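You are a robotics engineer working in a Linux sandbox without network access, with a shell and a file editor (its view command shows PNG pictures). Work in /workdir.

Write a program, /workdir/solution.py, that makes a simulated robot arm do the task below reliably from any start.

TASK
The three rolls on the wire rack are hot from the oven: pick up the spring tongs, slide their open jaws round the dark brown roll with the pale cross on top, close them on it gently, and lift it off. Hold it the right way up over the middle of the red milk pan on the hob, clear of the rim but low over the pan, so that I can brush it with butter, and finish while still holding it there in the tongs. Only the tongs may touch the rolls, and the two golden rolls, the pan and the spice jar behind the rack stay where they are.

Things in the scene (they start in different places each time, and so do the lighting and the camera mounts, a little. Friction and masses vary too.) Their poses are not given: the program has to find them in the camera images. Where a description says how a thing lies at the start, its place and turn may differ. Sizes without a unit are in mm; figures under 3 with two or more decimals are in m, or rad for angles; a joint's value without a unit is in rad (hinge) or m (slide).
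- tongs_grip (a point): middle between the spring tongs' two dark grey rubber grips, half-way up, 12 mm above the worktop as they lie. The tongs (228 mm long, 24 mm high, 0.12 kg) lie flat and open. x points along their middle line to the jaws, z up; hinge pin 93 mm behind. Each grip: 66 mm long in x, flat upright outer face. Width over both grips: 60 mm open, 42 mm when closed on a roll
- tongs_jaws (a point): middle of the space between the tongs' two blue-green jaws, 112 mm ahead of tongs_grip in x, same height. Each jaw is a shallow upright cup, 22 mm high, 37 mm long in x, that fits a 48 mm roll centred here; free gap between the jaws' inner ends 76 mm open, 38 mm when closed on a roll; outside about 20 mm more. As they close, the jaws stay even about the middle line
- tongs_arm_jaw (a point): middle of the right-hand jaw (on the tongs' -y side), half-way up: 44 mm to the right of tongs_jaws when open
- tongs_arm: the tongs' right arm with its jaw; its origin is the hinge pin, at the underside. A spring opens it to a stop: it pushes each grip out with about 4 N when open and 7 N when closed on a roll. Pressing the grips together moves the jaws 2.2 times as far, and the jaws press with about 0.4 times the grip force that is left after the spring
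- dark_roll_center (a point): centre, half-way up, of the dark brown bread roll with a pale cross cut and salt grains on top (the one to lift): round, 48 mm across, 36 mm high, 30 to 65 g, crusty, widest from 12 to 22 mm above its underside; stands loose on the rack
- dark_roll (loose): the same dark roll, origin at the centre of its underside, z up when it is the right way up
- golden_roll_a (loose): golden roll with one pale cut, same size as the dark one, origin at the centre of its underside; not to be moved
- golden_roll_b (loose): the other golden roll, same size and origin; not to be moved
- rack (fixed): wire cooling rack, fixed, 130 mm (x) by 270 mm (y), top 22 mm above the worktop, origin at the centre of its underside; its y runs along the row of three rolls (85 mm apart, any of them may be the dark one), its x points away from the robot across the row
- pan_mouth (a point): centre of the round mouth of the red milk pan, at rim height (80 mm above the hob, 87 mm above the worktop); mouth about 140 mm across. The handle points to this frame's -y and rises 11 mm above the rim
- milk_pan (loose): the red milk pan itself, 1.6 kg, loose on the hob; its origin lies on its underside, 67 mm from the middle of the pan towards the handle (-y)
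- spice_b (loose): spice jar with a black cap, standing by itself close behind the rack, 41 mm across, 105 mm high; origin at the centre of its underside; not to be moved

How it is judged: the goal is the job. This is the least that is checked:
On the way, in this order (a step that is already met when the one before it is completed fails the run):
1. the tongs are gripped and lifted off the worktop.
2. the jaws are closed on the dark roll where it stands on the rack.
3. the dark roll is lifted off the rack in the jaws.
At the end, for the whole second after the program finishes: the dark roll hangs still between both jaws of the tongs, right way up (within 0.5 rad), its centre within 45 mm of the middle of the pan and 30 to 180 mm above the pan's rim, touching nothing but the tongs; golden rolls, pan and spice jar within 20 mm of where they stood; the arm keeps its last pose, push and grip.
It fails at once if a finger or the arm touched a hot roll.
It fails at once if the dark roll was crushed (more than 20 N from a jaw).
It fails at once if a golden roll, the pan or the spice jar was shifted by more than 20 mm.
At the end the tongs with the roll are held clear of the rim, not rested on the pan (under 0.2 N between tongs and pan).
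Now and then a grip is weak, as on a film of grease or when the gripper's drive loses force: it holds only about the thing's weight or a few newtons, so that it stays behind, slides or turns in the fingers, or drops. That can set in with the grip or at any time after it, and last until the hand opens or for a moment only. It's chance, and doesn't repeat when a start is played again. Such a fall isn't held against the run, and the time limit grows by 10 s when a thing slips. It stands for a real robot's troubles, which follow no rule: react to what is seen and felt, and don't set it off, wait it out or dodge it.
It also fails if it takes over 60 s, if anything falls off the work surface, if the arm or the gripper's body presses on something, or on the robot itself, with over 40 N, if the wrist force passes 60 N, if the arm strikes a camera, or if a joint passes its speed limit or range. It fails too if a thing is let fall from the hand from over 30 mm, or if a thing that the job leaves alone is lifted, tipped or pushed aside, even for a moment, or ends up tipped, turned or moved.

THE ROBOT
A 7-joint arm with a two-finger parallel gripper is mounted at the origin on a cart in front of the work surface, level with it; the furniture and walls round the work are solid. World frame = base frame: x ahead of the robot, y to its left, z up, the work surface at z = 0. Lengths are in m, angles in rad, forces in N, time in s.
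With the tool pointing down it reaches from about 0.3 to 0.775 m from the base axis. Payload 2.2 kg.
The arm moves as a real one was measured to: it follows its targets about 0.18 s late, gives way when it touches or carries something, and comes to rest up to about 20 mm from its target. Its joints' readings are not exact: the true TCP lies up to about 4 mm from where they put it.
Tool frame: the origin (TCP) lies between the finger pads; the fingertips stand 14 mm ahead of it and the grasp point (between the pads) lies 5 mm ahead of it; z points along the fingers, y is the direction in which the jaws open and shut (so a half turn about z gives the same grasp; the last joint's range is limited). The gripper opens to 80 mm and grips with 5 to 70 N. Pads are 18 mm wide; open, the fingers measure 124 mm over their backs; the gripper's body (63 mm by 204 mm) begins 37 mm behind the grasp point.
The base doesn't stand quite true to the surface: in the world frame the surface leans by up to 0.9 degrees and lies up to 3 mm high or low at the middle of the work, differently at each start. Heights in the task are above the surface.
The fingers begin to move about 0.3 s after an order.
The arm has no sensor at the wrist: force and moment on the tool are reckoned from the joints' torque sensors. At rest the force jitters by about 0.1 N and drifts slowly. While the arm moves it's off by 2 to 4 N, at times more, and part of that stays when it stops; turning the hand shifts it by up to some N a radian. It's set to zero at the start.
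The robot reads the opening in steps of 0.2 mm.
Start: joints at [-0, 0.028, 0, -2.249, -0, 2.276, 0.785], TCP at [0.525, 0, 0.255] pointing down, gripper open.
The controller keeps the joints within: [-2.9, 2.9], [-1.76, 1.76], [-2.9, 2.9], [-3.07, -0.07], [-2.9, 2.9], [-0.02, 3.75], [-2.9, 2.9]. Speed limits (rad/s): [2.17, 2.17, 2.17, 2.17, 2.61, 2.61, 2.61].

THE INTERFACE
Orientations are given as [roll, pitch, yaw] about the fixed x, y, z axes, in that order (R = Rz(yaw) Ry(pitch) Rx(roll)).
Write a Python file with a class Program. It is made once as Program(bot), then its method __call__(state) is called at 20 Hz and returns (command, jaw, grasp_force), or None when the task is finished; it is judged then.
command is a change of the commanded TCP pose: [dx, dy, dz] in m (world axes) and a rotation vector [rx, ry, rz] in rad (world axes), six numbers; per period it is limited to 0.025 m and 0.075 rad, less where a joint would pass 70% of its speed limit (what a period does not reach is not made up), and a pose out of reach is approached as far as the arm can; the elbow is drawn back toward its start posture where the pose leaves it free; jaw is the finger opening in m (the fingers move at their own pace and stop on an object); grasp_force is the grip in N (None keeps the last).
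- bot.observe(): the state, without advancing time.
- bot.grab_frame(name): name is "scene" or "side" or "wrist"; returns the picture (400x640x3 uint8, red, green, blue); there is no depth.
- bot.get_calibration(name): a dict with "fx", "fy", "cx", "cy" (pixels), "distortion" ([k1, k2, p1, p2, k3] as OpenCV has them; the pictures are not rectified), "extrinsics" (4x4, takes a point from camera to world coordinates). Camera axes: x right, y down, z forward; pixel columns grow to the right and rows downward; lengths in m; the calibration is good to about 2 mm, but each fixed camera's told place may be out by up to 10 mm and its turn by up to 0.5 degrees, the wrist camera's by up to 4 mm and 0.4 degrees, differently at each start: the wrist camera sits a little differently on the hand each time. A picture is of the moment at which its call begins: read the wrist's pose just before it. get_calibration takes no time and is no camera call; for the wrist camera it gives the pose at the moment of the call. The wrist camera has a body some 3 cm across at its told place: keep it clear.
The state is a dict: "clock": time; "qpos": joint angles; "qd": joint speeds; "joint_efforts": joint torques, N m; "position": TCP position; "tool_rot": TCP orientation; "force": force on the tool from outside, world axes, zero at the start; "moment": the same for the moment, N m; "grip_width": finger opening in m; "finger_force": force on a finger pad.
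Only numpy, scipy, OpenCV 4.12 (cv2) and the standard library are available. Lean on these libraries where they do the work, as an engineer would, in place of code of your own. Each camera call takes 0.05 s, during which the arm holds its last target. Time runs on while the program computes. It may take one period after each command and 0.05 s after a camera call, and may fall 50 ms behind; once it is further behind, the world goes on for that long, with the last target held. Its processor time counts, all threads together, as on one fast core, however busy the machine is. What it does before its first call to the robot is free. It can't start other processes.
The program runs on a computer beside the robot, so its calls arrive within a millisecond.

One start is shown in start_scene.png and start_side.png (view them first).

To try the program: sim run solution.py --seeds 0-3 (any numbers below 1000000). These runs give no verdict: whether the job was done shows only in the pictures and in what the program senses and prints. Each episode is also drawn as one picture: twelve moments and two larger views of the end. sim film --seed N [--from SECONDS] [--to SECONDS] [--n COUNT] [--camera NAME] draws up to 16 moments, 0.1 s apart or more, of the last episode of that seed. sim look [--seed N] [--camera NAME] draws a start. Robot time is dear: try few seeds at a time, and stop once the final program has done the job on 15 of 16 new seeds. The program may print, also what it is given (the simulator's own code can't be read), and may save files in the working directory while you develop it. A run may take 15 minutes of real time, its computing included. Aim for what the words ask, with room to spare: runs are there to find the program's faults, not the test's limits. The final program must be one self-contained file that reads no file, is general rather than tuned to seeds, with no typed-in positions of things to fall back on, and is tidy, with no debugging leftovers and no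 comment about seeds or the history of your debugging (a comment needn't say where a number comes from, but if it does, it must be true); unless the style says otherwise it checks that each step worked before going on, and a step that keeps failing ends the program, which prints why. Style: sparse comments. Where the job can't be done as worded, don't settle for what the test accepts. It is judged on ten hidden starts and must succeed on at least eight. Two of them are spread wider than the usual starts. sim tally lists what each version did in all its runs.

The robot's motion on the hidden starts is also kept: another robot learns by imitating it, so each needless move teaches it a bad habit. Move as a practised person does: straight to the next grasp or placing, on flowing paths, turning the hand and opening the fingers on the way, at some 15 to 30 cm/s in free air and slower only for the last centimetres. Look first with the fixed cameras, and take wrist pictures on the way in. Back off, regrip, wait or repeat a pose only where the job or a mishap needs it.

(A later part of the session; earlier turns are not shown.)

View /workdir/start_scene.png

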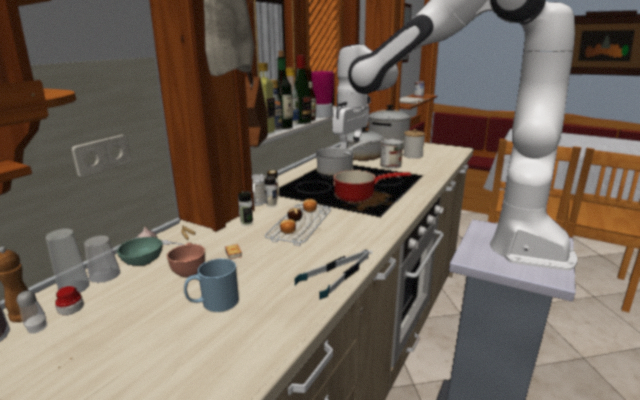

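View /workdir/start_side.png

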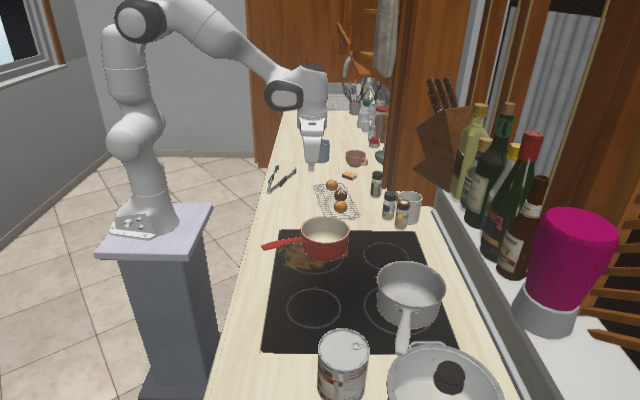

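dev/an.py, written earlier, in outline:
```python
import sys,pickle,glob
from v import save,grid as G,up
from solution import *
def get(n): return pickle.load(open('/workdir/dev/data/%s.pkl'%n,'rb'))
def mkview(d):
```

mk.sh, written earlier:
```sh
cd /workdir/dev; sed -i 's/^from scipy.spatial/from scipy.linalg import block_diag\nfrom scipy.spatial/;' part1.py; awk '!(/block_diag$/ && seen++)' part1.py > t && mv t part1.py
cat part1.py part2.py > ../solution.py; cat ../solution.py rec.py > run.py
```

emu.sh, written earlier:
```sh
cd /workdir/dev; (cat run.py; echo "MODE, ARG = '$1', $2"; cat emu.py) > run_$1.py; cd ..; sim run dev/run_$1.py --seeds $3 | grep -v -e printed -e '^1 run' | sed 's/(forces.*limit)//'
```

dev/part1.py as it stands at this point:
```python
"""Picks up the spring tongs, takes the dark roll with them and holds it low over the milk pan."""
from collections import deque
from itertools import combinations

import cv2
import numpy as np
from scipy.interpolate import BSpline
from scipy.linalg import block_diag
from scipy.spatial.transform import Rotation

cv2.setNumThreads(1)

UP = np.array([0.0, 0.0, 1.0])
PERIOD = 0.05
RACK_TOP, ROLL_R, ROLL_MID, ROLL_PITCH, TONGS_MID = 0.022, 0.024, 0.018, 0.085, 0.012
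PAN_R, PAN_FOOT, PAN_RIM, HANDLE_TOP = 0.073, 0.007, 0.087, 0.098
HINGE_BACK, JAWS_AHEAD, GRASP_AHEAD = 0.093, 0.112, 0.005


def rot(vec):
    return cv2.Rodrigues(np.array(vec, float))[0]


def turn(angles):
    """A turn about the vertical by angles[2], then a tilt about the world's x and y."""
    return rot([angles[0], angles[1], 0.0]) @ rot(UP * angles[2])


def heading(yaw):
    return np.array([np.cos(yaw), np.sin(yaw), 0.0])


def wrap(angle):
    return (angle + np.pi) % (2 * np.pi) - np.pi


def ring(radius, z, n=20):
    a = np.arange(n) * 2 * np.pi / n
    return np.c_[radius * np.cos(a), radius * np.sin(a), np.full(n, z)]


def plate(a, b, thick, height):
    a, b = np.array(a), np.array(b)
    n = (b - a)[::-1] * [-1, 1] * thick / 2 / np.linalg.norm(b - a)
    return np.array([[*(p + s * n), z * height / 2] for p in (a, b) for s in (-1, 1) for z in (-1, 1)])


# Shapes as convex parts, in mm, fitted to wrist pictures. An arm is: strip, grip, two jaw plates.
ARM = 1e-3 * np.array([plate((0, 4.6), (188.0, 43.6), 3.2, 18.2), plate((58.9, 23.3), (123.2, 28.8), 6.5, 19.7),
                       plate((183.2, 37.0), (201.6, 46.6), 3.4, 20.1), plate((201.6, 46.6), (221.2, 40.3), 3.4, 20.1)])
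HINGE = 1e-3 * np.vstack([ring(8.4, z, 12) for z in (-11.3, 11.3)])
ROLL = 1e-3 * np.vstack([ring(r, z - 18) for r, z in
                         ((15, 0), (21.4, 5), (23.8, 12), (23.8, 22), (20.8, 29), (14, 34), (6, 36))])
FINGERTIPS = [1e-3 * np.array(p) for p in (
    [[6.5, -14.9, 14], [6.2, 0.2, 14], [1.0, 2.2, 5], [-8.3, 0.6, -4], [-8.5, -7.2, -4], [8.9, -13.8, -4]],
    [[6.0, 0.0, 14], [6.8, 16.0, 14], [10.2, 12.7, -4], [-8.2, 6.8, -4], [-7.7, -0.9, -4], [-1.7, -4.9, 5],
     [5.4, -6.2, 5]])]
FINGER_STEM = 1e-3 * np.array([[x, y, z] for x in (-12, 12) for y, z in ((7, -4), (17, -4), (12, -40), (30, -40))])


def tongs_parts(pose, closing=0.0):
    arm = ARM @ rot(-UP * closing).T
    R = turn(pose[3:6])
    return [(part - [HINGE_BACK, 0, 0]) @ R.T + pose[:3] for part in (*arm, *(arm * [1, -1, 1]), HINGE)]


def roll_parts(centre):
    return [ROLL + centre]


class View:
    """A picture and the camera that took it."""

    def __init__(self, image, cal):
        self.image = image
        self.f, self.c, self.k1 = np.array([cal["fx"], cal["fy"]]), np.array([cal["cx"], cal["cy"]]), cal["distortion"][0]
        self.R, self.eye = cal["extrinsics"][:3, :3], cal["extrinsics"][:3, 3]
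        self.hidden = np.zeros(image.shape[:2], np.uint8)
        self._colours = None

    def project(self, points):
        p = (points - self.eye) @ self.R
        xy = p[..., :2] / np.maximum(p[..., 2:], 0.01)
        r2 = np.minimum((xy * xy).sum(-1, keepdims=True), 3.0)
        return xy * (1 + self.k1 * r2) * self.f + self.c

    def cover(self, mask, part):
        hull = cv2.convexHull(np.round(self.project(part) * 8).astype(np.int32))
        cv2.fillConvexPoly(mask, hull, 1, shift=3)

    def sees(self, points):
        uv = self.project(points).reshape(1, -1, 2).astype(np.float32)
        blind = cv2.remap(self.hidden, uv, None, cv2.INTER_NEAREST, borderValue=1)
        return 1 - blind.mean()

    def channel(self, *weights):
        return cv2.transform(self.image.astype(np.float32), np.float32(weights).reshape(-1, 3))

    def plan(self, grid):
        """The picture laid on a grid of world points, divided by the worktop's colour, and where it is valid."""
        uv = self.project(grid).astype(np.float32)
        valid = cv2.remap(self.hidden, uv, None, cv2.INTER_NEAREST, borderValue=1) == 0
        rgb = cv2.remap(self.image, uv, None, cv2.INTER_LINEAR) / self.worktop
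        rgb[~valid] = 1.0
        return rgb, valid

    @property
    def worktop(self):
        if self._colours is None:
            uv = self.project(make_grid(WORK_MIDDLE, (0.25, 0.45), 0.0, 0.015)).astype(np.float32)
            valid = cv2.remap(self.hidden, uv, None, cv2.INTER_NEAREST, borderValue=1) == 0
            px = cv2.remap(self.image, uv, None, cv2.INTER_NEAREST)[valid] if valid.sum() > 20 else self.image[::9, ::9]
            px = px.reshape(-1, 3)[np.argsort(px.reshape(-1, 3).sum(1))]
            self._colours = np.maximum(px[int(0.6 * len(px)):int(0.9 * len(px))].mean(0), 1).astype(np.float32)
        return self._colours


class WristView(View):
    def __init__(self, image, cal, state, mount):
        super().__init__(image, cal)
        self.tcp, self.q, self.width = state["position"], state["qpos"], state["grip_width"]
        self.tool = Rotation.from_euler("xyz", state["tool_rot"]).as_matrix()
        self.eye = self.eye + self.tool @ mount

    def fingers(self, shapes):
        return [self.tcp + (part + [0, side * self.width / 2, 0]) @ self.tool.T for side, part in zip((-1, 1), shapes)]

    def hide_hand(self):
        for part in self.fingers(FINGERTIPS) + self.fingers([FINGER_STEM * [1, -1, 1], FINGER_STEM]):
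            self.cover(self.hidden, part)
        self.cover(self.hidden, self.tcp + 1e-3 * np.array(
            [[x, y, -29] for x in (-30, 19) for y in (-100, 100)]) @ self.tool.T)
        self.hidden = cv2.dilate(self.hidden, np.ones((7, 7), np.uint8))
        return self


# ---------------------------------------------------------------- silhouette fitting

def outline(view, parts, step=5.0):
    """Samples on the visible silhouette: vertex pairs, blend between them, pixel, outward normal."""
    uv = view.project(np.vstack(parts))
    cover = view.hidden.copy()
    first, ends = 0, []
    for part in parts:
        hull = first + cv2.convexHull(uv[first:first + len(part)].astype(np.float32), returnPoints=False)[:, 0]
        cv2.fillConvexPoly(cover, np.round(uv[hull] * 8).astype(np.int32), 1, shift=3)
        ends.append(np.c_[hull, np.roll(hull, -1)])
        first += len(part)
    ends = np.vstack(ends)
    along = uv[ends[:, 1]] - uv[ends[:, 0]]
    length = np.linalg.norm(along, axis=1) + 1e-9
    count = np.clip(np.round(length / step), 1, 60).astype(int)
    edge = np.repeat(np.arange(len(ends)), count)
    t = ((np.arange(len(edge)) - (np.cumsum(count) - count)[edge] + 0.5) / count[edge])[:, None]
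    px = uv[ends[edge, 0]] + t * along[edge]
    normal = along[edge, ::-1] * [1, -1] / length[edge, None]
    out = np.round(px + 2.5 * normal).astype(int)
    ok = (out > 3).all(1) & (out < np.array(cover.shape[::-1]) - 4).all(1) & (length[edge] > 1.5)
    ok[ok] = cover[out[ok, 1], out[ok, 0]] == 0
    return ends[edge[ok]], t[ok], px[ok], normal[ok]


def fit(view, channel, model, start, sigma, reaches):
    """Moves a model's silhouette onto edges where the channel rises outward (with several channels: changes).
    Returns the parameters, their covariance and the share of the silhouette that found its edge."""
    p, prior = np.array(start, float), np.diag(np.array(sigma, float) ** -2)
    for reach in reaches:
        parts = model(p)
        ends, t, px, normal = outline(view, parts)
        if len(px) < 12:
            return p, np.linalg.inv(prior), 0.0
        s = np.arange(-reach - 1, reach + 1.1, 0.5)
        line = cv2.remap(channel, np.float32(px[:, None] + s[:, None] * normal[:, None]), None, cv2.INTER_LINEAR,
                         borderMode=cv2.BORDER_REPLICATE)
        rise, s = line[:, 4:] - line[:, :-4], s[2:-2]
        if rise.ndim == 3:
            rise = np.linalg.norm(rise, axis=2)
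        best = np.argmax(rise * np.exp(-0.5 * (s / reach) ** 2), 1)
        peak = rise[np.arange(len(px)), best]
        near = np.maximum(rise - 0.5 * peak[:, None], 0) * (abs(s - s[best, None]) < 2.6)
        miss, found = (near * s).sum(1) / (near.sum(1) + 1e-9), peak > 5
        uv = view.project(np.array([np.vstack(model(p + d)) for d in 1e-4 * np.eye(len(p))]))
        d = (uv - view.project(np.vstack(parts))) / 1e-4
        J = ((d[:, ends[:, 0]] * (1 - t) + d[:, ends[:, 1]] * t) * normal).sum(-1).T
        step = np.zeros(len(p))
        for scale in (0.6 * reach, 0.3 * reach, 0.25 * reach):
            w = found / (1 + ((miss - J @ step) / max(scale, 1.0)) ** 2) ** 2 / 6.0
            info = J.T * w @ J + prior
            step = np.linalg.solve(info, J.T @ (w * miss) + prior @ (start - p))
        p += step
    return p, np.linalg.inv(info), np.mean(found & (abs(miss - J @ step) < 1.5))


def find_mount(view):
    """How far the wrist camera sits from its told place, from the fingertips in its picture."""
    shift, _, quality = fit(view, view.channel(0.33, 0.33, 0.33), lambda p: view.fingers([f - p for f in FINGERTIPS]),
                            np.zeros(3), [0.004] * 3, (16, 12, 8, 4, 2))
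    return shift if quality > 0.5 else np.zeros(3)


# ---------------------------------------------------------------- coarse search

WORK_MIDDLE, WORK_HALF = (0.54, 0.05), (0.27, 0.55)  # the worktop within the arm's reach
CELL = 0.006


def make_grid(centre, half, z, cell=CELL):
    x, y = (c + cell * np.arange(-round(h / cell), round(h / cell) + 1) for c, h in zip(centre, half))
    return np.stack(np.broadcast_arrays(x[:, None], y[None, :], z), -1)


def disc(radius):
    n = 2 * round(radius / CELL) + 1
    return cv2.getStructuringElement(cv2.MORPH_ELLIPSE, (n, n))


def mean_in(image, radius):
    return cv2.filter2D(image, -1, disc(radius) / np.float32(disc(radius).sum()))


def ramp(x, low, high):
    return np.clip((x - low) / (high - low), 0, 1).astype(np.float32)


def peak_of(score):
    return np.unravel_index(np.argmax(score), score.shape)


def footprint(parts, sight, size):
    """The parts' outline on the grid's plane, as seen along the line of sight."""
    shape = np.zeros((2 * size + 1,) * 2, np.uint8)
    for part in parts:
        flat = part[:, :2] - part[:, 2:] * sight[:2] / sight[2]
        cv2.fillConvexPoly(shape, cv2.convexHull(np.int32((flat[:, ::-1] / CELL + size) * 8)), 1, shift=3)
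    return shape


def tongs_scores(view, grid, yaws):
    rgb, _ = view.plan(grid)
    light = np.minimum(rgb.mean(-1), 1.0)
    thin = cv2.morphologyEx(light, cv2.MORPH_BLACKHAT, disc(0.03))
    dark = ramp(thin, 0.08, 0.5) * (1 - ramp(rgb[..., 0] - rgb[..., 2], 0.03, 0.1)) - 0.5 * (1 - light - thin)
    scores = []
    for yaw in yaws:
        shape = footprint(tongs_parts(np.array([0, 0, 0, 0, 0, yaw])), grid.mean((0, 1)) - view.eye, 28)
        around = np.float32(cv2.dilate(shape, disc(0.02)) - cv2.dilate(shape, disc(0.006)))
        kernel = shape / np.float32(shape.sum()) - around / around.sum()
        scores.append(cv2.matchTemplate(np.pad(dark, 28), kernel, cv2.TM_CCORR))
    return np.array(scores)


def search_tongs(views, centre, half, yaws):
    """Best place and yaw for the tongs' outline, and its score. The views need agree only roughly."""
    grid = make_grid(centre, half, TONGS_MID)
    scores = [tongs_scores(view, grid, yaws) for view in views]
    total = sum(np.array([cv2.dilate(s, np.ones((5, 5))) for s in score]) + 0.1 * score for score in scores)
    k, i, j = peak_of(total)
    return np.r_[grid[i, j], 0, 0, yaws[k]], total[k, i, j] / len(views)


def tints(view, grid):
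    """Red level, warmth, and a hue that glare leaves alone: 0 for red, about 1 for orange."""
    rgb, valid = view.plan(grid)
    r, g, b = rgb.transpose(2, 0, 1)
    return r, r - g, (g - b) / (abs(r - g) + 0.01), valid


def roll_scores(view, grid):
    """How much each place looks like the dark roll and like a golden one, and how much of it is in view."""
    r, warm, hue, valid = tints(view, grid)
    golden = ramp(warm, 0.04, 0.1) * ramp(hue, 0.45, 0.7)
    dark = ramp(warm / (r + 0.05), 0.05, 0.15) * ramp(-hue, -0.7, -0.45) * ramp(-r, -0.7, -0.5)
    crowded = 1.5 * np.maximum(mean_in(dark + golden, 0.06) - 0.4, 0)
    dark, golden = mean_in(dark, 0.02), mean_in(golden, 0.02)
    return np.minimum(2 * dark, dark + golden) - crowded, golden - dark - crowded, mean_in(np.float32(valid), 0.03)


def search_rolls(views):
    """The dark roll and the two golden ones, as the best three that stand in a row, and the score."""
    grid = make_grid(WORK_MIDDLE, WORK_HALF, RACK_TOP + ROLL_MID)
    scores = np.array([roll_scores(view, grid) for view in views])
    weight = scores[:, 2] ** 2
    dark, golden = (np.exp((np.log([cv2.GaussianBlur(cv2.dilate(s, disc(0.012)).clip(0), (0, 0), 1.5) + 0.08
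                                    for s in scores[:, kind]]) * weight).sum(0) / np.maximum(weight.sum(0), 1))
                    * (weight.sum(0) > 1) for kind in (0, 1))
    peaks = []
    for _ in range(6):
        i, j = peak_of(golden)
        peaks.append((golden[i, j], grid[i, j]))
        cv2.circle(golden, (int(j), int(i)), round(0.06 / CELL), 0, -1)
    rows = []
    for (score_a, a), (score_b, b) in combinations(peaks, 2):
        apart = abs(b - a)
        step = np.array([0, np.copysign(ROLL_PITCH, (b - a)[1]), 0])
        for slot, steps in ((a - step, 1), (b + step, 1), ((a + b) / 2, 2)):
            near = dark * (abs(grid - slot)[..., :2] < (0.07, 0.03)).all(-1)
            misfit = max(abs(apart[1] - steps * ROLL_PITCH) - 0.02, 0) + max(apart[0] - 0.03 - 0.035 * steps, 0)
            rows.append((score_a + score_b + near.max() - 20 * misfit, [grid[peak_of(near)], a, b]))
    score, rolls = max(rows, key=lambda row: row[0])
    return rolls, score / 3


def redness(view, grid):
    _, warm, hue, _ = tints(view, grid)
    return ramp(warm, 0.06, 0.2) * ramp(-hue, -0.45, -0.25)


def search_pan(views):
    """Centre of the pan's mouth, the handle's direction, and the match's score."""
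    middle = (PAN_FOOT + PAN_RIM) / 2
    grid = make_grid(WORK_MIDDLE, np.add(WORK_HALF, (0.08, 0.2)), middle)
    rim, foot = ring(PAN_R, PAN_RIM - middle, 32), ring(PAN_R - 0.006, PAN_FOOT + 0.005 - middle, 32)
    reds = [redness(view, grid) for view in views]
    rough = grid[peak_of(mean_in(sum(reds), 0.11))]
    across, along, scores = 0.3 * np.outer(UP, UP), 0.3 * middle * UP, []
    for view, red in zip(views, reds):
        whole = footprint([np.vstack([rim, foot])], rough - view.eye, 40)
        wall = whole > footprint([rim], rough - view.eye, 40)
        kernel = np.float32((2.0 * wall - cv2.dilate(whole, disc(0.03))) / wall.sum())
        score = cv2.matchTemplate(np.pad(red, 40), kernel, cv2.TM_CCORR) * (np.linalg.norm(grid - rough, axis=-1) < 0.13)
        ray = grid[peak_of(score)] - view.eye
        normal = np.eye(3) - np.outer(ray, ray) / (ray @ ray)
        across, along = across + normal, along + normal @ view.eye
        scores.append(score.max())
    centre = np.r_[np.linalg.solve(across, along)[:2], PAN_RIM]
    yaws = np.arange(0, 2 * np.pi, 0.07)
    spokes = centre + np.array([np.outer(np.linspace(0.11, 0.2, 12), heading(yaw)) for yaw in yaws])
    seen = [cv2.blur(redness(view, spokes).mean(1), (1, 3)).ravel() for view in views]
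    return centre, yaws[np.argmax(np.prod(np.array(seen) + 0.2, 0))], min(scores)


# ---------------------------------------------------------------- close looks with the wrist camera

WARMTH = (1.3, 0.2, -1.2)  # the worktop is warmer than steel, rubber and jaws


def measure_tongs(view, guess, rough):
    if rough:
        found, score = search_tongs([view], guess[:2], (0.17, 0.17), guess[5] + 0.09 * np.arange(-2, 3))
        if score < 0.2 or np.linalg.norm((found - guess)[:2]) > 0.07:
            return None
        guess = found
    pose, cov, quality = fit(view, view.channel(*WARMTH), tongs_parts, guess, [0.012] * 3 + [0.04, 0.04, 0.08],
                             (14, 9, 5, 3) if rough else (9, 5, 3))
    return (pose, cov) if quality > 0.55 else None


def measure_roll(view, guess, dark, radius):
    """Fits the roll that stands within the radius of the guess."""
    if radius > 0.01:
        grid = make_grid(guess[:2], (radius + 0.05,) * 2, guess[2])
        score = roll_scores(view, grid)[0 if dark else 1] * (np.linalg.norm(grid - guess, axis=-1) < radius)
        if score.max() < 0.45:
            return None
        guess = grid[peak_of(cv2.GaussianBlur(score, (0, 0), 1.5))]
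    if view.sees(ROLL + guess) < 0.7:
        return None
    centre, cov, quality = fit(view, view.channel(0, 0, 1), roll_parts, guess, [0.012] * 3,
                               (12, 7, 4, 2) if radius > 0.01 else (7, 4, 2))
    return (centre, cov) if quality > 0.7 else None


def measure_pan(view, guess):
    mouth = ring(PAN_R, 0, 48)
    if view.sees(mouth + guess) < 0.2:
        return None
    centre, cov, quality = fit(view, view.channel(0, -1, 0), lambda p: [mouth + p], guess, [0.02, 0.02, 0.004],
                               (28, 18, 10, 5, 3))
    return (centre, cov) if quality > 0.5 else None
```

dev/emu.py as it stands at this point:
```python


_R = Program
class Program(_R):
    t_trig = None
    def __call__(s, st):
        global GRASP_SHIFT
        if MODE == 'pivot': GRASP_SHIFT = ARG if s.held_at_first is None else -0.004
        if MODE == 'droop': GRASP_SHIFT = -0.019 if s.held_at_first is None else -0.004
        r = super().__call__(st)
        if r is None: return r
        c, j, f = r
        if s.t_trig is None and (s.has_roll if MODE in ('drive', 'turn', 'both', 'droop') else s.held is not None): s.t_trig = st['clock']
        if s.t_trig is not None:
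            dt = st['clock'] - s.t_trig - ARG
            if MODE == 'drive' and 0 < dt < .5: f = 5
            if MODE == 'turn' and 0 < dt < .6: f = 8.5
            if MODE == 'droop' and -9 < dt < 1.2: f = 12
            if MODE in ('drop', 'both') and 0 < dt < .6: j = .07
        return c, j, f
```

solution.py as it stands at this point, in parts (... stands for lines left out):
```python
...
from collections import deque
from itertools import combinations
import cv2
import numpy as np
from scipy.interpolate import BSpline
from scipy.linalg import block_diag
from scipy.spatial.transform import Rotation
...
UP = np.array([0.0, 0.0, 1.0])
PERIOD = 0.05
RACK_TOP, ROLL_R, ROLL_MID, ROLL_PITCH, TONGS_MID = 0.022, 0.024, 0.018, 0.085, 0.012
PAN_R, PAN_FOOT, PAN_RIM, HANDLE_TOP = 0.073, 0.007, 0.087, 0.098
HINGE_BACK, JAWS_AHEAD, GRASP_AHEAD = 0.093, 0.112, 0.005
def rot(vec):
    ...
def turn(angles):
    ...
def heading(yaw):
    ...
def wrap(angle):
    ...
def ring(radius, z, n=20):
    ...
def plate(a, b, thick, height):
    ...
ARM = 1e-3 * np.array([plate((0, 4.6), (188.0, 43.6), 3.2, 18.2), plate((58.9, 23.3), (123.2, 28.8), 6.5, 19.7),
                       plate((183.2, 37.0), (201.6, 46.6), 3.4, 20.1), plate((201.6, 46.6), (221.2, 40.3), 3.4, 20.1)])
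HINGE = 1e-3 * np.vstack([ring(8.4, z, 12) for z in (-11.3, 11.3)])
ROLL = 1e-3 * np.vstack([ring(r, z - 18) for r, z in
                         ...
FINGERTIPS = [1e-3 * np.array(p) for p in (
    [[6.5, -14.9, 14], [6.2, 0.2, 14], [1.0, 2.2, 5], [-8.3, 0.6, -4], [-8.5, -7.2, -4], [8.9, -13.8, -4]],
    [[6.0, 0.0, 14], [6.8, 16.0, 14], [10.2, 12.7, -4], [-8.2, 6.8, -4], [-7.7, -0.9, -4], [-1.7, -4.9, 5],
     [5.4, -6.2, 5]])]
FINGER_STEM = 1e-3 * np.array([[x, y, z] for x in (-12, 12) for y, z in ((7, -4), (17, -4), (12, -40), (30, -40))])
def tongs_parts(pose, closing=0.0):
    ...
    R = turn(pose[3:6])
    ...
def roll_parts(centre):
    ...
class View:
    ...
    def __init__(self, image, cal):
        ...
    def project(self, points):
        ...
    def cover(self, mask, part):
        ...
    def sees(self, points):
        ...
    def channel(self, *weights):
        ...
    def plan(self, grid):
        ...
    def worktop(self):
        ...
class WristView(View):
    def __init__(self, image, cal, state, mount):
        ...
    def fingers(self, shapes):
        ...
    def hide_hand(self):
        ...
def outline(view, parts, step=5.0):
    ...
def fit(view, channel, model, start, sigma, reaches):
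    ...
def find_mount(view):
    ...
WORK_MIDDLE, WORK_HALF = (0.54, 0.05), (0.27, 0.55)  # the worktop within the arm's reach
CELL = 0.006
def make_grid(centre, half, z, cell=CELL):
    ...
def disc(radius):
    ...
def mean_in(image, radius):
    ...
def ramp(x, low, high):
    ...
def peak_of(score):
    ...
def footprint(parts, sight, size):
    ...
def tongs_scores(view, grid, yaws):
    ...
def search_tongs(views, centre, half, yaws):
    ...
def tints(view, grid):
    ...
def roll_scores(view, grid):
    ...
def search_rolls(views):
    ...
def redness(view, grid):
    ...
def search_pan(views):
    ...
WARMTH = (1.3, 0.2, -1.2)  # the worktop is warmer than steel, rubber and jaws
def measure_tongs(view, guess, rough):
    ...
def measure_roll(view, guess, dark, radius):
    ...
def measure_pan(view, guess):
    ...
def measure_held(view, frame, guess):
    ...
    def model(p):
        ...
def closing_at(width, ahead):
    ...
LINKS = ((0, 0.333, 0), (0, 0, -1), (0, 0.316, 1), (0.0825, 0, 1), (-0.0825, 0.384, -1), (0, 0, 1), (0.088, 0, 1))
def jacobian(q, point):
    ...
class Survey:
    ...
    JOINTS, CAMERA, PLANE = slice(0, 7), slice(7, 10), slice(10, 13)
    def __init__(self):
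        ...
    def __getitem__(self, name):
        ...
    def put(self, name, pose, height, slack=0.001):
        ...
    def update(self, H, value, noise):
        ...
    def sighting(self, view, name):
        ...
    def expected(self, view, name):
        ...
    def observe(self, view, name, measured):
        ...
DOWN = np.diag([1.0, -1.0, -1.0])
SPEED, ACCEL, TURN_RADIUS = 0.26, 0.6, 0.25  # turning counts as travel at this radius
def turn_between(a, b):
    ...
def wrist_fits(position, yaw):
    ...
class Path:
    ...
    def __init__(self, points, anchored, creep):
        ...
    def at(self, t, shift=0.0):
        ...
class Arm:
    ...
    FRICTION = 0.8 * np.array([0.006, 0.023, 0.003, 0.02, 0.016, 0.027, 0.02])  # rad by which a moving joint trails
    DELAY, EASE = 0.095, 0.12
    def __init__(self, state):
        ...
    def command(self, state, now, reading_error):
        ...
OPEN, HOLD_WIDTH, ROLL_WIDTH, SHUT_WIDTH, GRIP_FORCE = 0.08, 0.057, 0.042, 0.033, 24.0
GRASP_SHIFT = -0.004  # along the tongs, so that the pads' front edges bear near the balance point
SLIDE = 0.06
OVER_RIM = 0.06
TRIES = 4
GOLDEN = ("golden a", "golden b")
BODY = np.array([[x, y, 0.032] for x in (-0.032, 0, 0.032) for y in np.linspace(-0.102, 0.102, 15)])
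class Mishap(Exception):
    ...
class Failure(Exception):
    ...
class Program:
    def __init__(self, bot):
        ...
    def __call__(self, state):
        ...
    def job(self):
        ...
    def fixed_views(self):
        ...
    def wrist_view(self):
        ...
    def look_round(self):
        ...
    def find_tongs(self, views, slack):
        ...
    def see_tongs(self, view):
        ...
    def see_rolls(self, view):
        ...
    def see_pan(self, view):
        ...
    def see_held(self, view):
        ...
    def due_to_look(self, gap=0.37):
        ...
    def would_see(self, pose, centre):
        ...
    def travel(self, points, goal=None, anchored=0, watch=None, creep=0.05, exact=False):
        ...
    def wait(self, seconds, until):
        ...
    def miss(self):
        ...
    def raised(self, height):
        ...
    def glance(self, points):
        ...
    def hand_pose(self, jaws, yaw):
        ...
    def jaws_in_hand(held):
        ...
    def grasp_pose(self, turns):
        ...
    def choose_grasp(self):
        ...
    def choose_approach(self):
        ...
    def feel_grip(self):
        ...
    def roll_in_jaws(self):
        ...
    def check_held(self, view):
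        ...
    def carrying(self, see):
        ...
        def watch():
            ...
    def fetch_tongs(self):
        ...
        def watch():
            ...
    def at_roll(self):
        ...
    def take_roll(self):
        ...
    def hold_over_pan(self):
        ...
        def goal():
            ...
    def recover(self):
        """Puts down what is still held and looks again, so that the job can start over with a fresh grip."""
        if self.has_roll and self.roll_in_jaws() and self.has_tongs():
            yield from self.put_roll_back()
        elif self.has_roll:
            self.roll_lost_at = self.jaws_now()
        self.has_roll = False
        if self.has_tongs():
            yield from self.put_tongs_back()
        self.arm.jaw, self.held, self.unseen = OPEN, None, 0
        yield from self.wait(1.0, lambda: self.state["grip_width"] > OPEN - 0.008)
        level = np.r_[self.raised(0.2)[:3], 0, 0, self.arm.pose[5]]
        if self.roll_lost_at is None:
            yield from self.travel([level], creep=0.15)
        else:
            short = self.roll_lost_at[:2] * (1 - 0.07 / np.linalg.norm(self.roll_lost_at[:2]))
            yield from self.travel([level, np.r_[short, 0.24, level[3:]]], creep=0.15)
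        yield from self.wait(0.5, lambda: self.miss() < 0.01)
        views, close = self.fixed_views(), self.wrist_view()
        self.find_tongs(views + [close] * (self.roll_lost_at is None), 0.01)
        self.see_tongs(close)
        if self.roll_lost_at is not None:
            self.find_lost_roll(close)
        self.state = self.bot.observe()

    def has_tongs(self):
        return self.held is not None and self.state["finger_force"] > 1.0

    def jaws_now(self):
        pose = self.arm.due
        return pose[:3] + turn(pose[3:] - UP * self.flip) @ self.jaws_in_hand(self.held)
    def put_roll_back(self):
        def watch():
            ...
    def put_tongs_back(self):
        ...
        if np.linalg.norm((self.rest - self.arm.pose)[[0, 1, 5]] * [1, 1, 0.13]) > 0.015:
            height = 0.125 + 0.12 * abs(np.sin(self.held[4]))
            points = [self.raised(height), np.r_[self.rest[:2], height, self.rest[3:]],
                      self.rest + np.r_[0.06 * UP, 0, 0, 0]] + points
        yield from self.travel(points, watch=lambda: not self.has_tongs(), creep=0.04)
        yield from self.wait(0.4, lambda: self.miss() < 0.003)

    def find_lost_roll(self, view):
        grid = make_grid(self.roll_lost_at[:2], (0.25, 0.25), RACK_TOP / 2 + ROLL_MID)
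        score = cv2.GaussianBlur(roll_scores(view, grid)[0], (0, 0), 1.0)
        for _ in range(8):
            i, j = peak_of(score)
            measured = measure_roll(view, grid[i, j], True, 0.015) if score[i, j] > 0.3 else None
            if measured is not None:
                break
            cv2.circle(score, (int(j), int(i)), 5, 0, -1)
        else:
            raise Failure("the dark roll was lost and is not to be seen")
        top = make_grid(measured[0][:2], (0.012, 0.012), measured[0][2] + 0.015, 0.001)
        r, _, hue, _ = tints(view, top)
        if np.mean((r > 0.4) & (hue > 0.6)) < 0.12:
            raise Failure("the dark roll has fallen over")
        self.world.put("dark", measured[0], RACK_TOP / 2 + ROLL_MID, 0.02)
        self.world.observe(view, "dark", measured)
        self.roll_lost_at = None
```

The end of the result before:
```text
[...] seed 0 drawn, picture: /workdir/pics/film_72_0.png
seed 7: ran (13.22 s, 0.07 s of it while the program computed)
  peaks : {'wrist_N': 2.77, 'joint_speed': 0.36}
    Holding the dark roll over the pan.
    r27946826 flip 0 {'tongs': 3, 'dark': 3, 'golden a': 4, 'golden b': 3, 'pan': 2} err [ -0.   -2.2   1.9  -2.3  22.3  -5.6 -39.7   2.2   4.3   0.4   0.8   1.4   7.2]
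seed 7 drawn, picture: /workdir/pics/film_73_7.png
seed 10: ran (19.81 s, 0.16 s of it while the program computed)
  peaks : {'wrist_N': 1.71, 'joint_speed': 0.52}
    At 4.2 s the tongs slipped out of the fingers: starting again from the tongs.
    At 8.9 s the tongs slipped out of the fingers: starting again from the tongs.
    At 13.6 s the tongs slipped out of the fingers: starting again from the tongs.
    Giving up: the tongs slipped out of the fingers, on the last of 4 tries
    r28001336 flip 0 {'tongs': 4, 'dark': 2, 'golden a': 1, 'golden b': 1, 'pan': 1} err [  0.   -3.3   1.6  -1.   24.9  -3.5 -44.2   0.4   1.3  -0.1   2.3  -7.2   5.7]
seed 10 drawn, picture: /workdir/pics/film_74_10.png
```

```bash
cd /workdir/dev; python3 -c "
from an import *
d=get('r27842884');n=len(d['views']);sheet(d,'e',[n-2,n-1],1,2)"; python3 an.py r27946826 h | tail -12
```

View /workdir/dev/e.png

```text
11 5.7 [16.7  0.  -7.2 -2.1 11.8  8.7  3.7] 0 [128.7   1.   -8.6]
12 6.1 [16.8  0.1 -7.3 -2.2 11.8  8.9  3.6] 0 [128.8   1.1  -8.6]
13 6.5 [16.7  0.1 -7.3 -1.8 13.   8.6  3.5] 0 [128.7   1.   -8.8]
14 6.9 [16.7  0.  -7.3 -1.5 11.8  8.9  3.5] 0 [128.7   1.   -8.6]
15 8.0 [15.1  0.  -7.5 -3.7 -2.  12.2 90.3] 0 [127.    1.4  -7.3]
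16 8.4 [ 14.4  -0.1  -8.5  -5.9 -23.9   7.4  89.8] 0 [126.4   0.8  -5.8]
17 8.8 [15.   0.  -7.5 -4.3  8.8 11.9 91. ] 0 [127.    1.3  -8.5]
18 9.2 [14.6 -0.  -7.9 -8.5 10.1  9.6 90.3] 0 [126.6   1.1  -9. ]
19 9.6 [14.4  0.  -7.4 -6.4  6.5 11.1 91.4] 0 [126.4   1.3  -8.1]
20 10.0 [14.8  0.1 -7.4 -7.6 13.  10.2 90.9] 0 [126.8   1.2  -8.9]
21 10.4 [15.2  0.2 -7.3 -9.  12.3 10.3 90.9] 0 [127.2   1.3  -8.7]
22 11.8 [ 14.6   0.1  -7.8 -11.1   6.    7.7  90.2] 0 [126.6   1.   -8.4]
```

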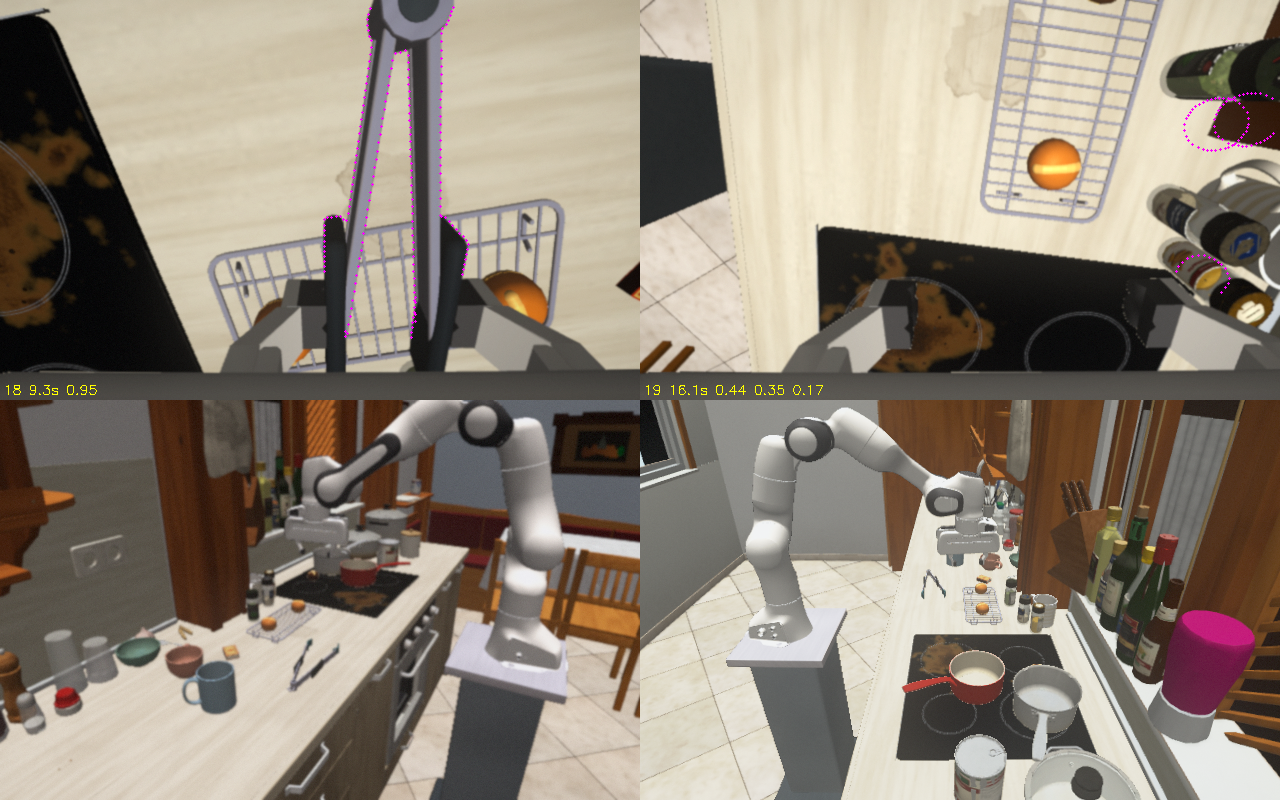

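```bash
cd /workdir/dev; python3 - <<'E'
s=open('part1.py').read()
a=s.index('    centre, cov, quality = fit(view, view.channel(0, 0, 1)');b=s.index('def measure_pan')
s=s[:a]+'''    for weights in ((0, 0, 1), (-2, 0, 2)):  # darker than the worktop, or warmer than the hob
        centre, cov, quality = fit(view, view.channel(*weights), roll_parts, guess, [0.012] * 3,
                                   (12, 7, 4, 2) if radius > 0.01 else (7, 4, 2))
        if quality > 0.7:
            return centre, cov
    return None


def search_fallen_roll(view):
    grid = make_grid(view.tcp[:2], (0.3, 0.3), RACK_TOP / 2 + ROLL_MID)
    score = cv2.GaussianBlur(roll_scores(view, grid)[0], (0, 0), 1.0)
    for _ in range(8):
        i, j = peak_of(score)
        measured = measure_roll(view, grid[i, j], True, 0.015) if score[i, j] > 0.3 else None
        if measured is not None:
            return measured
        cv2.circle(score, (int(j), int(i)), 5, 0, -1)
    return None


def shows_cross(view, centre):
    r, _, hue, _ = tints(view, make_grid(centre[:2], (0.012, 0.012), centre[2] + 0.015, 0.001))
    return np.mean((r > 2 * np.percentile(r, 20)) & (hue > 0.6)) > 0.15


'''+s[b:]
open('part1.py','w').write(s)
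s=open('part2.py').read()
a=s.index('        level = np.r_[self.raised(0.2)');b=s.index('    def has_tongs')
s=s[:a]+'''        above = np.r_[self.raised(0.2)[:3], 0, 0, self.arm.pose[5]]
        if self.roll_lost_at is None:
            yield from self.travel([above], creep=0.15)
            yield from self.wait(0.5, lambda: self.miss() < 0.01)
            self.find_tongs(self.fixed_views() + [self.wrist_view()], 0.01)
        else:
            yield from self.find_lost_roll(above)
            self.find_tongs(self.fixed_views(), 0.01)
        self.state = self.bot.observe()

'''+s[b:]
a=s.index('    def find_lost_roll')
s=s[:a]+'''    def find_lost_roll(self, above):
        """Looks where it fell, then further on towards the pan."""
        onward = (self.world["pan"] - self.roll_lost_at)[:2]
        points = [above]
        for spot in (self.roll_lost_at[:2], self.roll_lost_at[:2] + 0.22 * onward / np.linalg.norm(onward)):
            spot = spot * np.clip(1 - 0.07 / np.linalg.norm(spot), 0, 0.6 / np.linalg.norm(spot))
            yaw = np.arctan2(spot[1], spot[0]) + np.clip(above[5] - np.arctan2(spot[1], spot[0]), -1.7, 3.3)
            yield from self.travel(points + [np.r_[spot, 0.25, 0, 0, yaw]], creep=0.15)
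            yield from self.wait(0.5, lambda: self.miss() < 0.01)
            view, points = self.wrist_view(), []
            measured = search_fallen_roll(view)
            if measured is not None:
                break
        else:
            raise Failure("the dark roll was lost and is not to be seen")
        if not shows_cross(view, measured[0]):
            raise Failure("the dark roll has fallen over")
        self.world.put("dark", measured[0], RACK_TOP / 2 + ROLL_MID, 0.02)
        self.world.observe(view, "dark", measured)
        self.roll_lost_at = None
'''
open('part2.py','w').write(s)
s=open('emu.py').read()
s=s.replace("    def __call__","""    first = True
    def grasp_pose(s, k):
        g = super().grasp_pose(k)
        if MODE == 'tilt' and s.first: g[3:5] += 0.27 * heading(s.world['tongs'][5] - np.pi / 2)[:2]; g[2] += .002
        return g
    def __call__""")
s=s.replace("'droop') else","'droop', 'tilt') else").replace("            if MODE in ('drop'","            if MODE == 'tilt' and dt > 0 and s.first: s.first = False; s.held_at_first = s.held_at_first - [0, 0, 0, 0, .3, 0, 0]\n            if MODE in ('drop'")
open('emu.py','w').write(s)
E
sh mk.sh; sh emu.sh tilt 1.0 7;  sh emu.sh tilt 0.2 4; sh emu.sh drive 0.85 5; sh emu.sh drive 1.2 7
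```

```text
seed 7: stopped at 9.68 s: the program stopped with an error, or used up its computing time (9.68 s, 0.13 s of it while the program computed)
  peaks : {'wrist_N': 2.81, 'joint_speed': 0.42}
    Traceback (most recent call last):
      File "/workdir/dev/run_tilt.py", line 1042, in __call__
        r = super().__call__(st)
      File "/workdir/dev/run_tilt.py", line 1018, in __call__
        r = super().__call__(st)
      File "/workdir/dev/run_tilt.py", line 599, in __call__
        next(self.steps)
        ~~~~^^^^^^^^^^^^
      File "/workdir/dev/run_tilt.py", line 620, in job
        yield from self.recover()
      File "/workdir/dev/run_tilt.py", line 921, in recover
        yield from self.put_roll_back()
      File "/workdir/dev/run_tilt.py", line 957, in put_roll_back
        points = [self.raised(height)] * far + [np.r_[end[:2], height, end[3:]], end]
                 ~~~~~~~~~~~~~~~~~~~~~~^~~~~
    TypeError: can't multiply sequence by non-int of type 'numpy.bool'
    At 9.6 s the tongs shifted in the fingers: starting again from the tongs.
seed 7 drawn, picture: /workdir/pics/film_75_7.png
seed 4: stopped at 8.95 s: the program stopped with an error, or used up its computing time (8.95 s, 0.05 s of it while the program computed)
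  peaks : {'wrist_N': 2.82, 'joint_speed': 0.53}
    Traceback (most recent call last):
      File "/workdir/dev/run_tilt.py", line 1042, in __call__
        r = super().__call__(st)
      File "/workdir/dev/run_tilt.py", line 1018, in __call__
        r = super().__call__(st)
      File "/workdir/dev/run_tilt.py", line 599, in __call__
        next(self.steps)
        ~~~~^^^^^^^^^^^^
      File "/workdir/dev/run_tilt.py", line 620, in job
        yield from self.recover()
      File "/workdir/dev/run_tilt.py", line 921, in recover
        yield from self.put_roll_back()
      File "/workdir/dev/run_tilt.py", line 957, in put_roll_back
        points = [self.raised(height)] * far + [np.r_[end[:2], height, end[3:]], end]
                 ~~~~~~~~~~~~~~~~~~~~~~^~~~~
    TypeError: can't multiply sequence by non-int of type 'numpy.bool'
    At 8.9 s the tongs shifted in the fingers: starting again from the tongs.
seed 4 drawn, picture: /workdir/pics/film_76_4.png
seed 5: ran (27.49 s, 0.14 s of it while the program computed)
  peaks : {'wrist_N': 2.99, 'joint_speed': 0.63}
    At 8.9 s the roll slipped out of the jaws: starting again from the tongs.
    Holding the dark roll over the pan.
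    r28177988 flip 0 {'tongs': 4, 'dark': 3, 'golden a': 4, 'golden b': 5, 'pan': 3} err [ -0.2  -3.5   1.8  -1.6  22.2  -8.  -42.9   0.7   7.2   0.   -0.    1.1   9.2]
seed 5 drawn, picture: /workdir/pics/film_77_5.png
seed 7: ran (29.93 s, 0.13 s of it while the program computed)
  peaks : {'wrist_N': 2.83, 'joint_speed': 0.35}
    At 9.4 s the roll slipped out of the jaws: starting again from the tongs.
    Holding the dark roll over the pan.
    r28253449 flip 0 {'tongs': 6, 'dark': 4, 'golden a': 6, 'golden b': 3, 'pan': 2} err [  0.   -2.2   2.1  -2.   23.1  -4.8 -39.5   3.3   4.    0.4   0.7   2.2   9.3]
seed 7 drawn, picture: /workdir/pics/film_78_7.png
```

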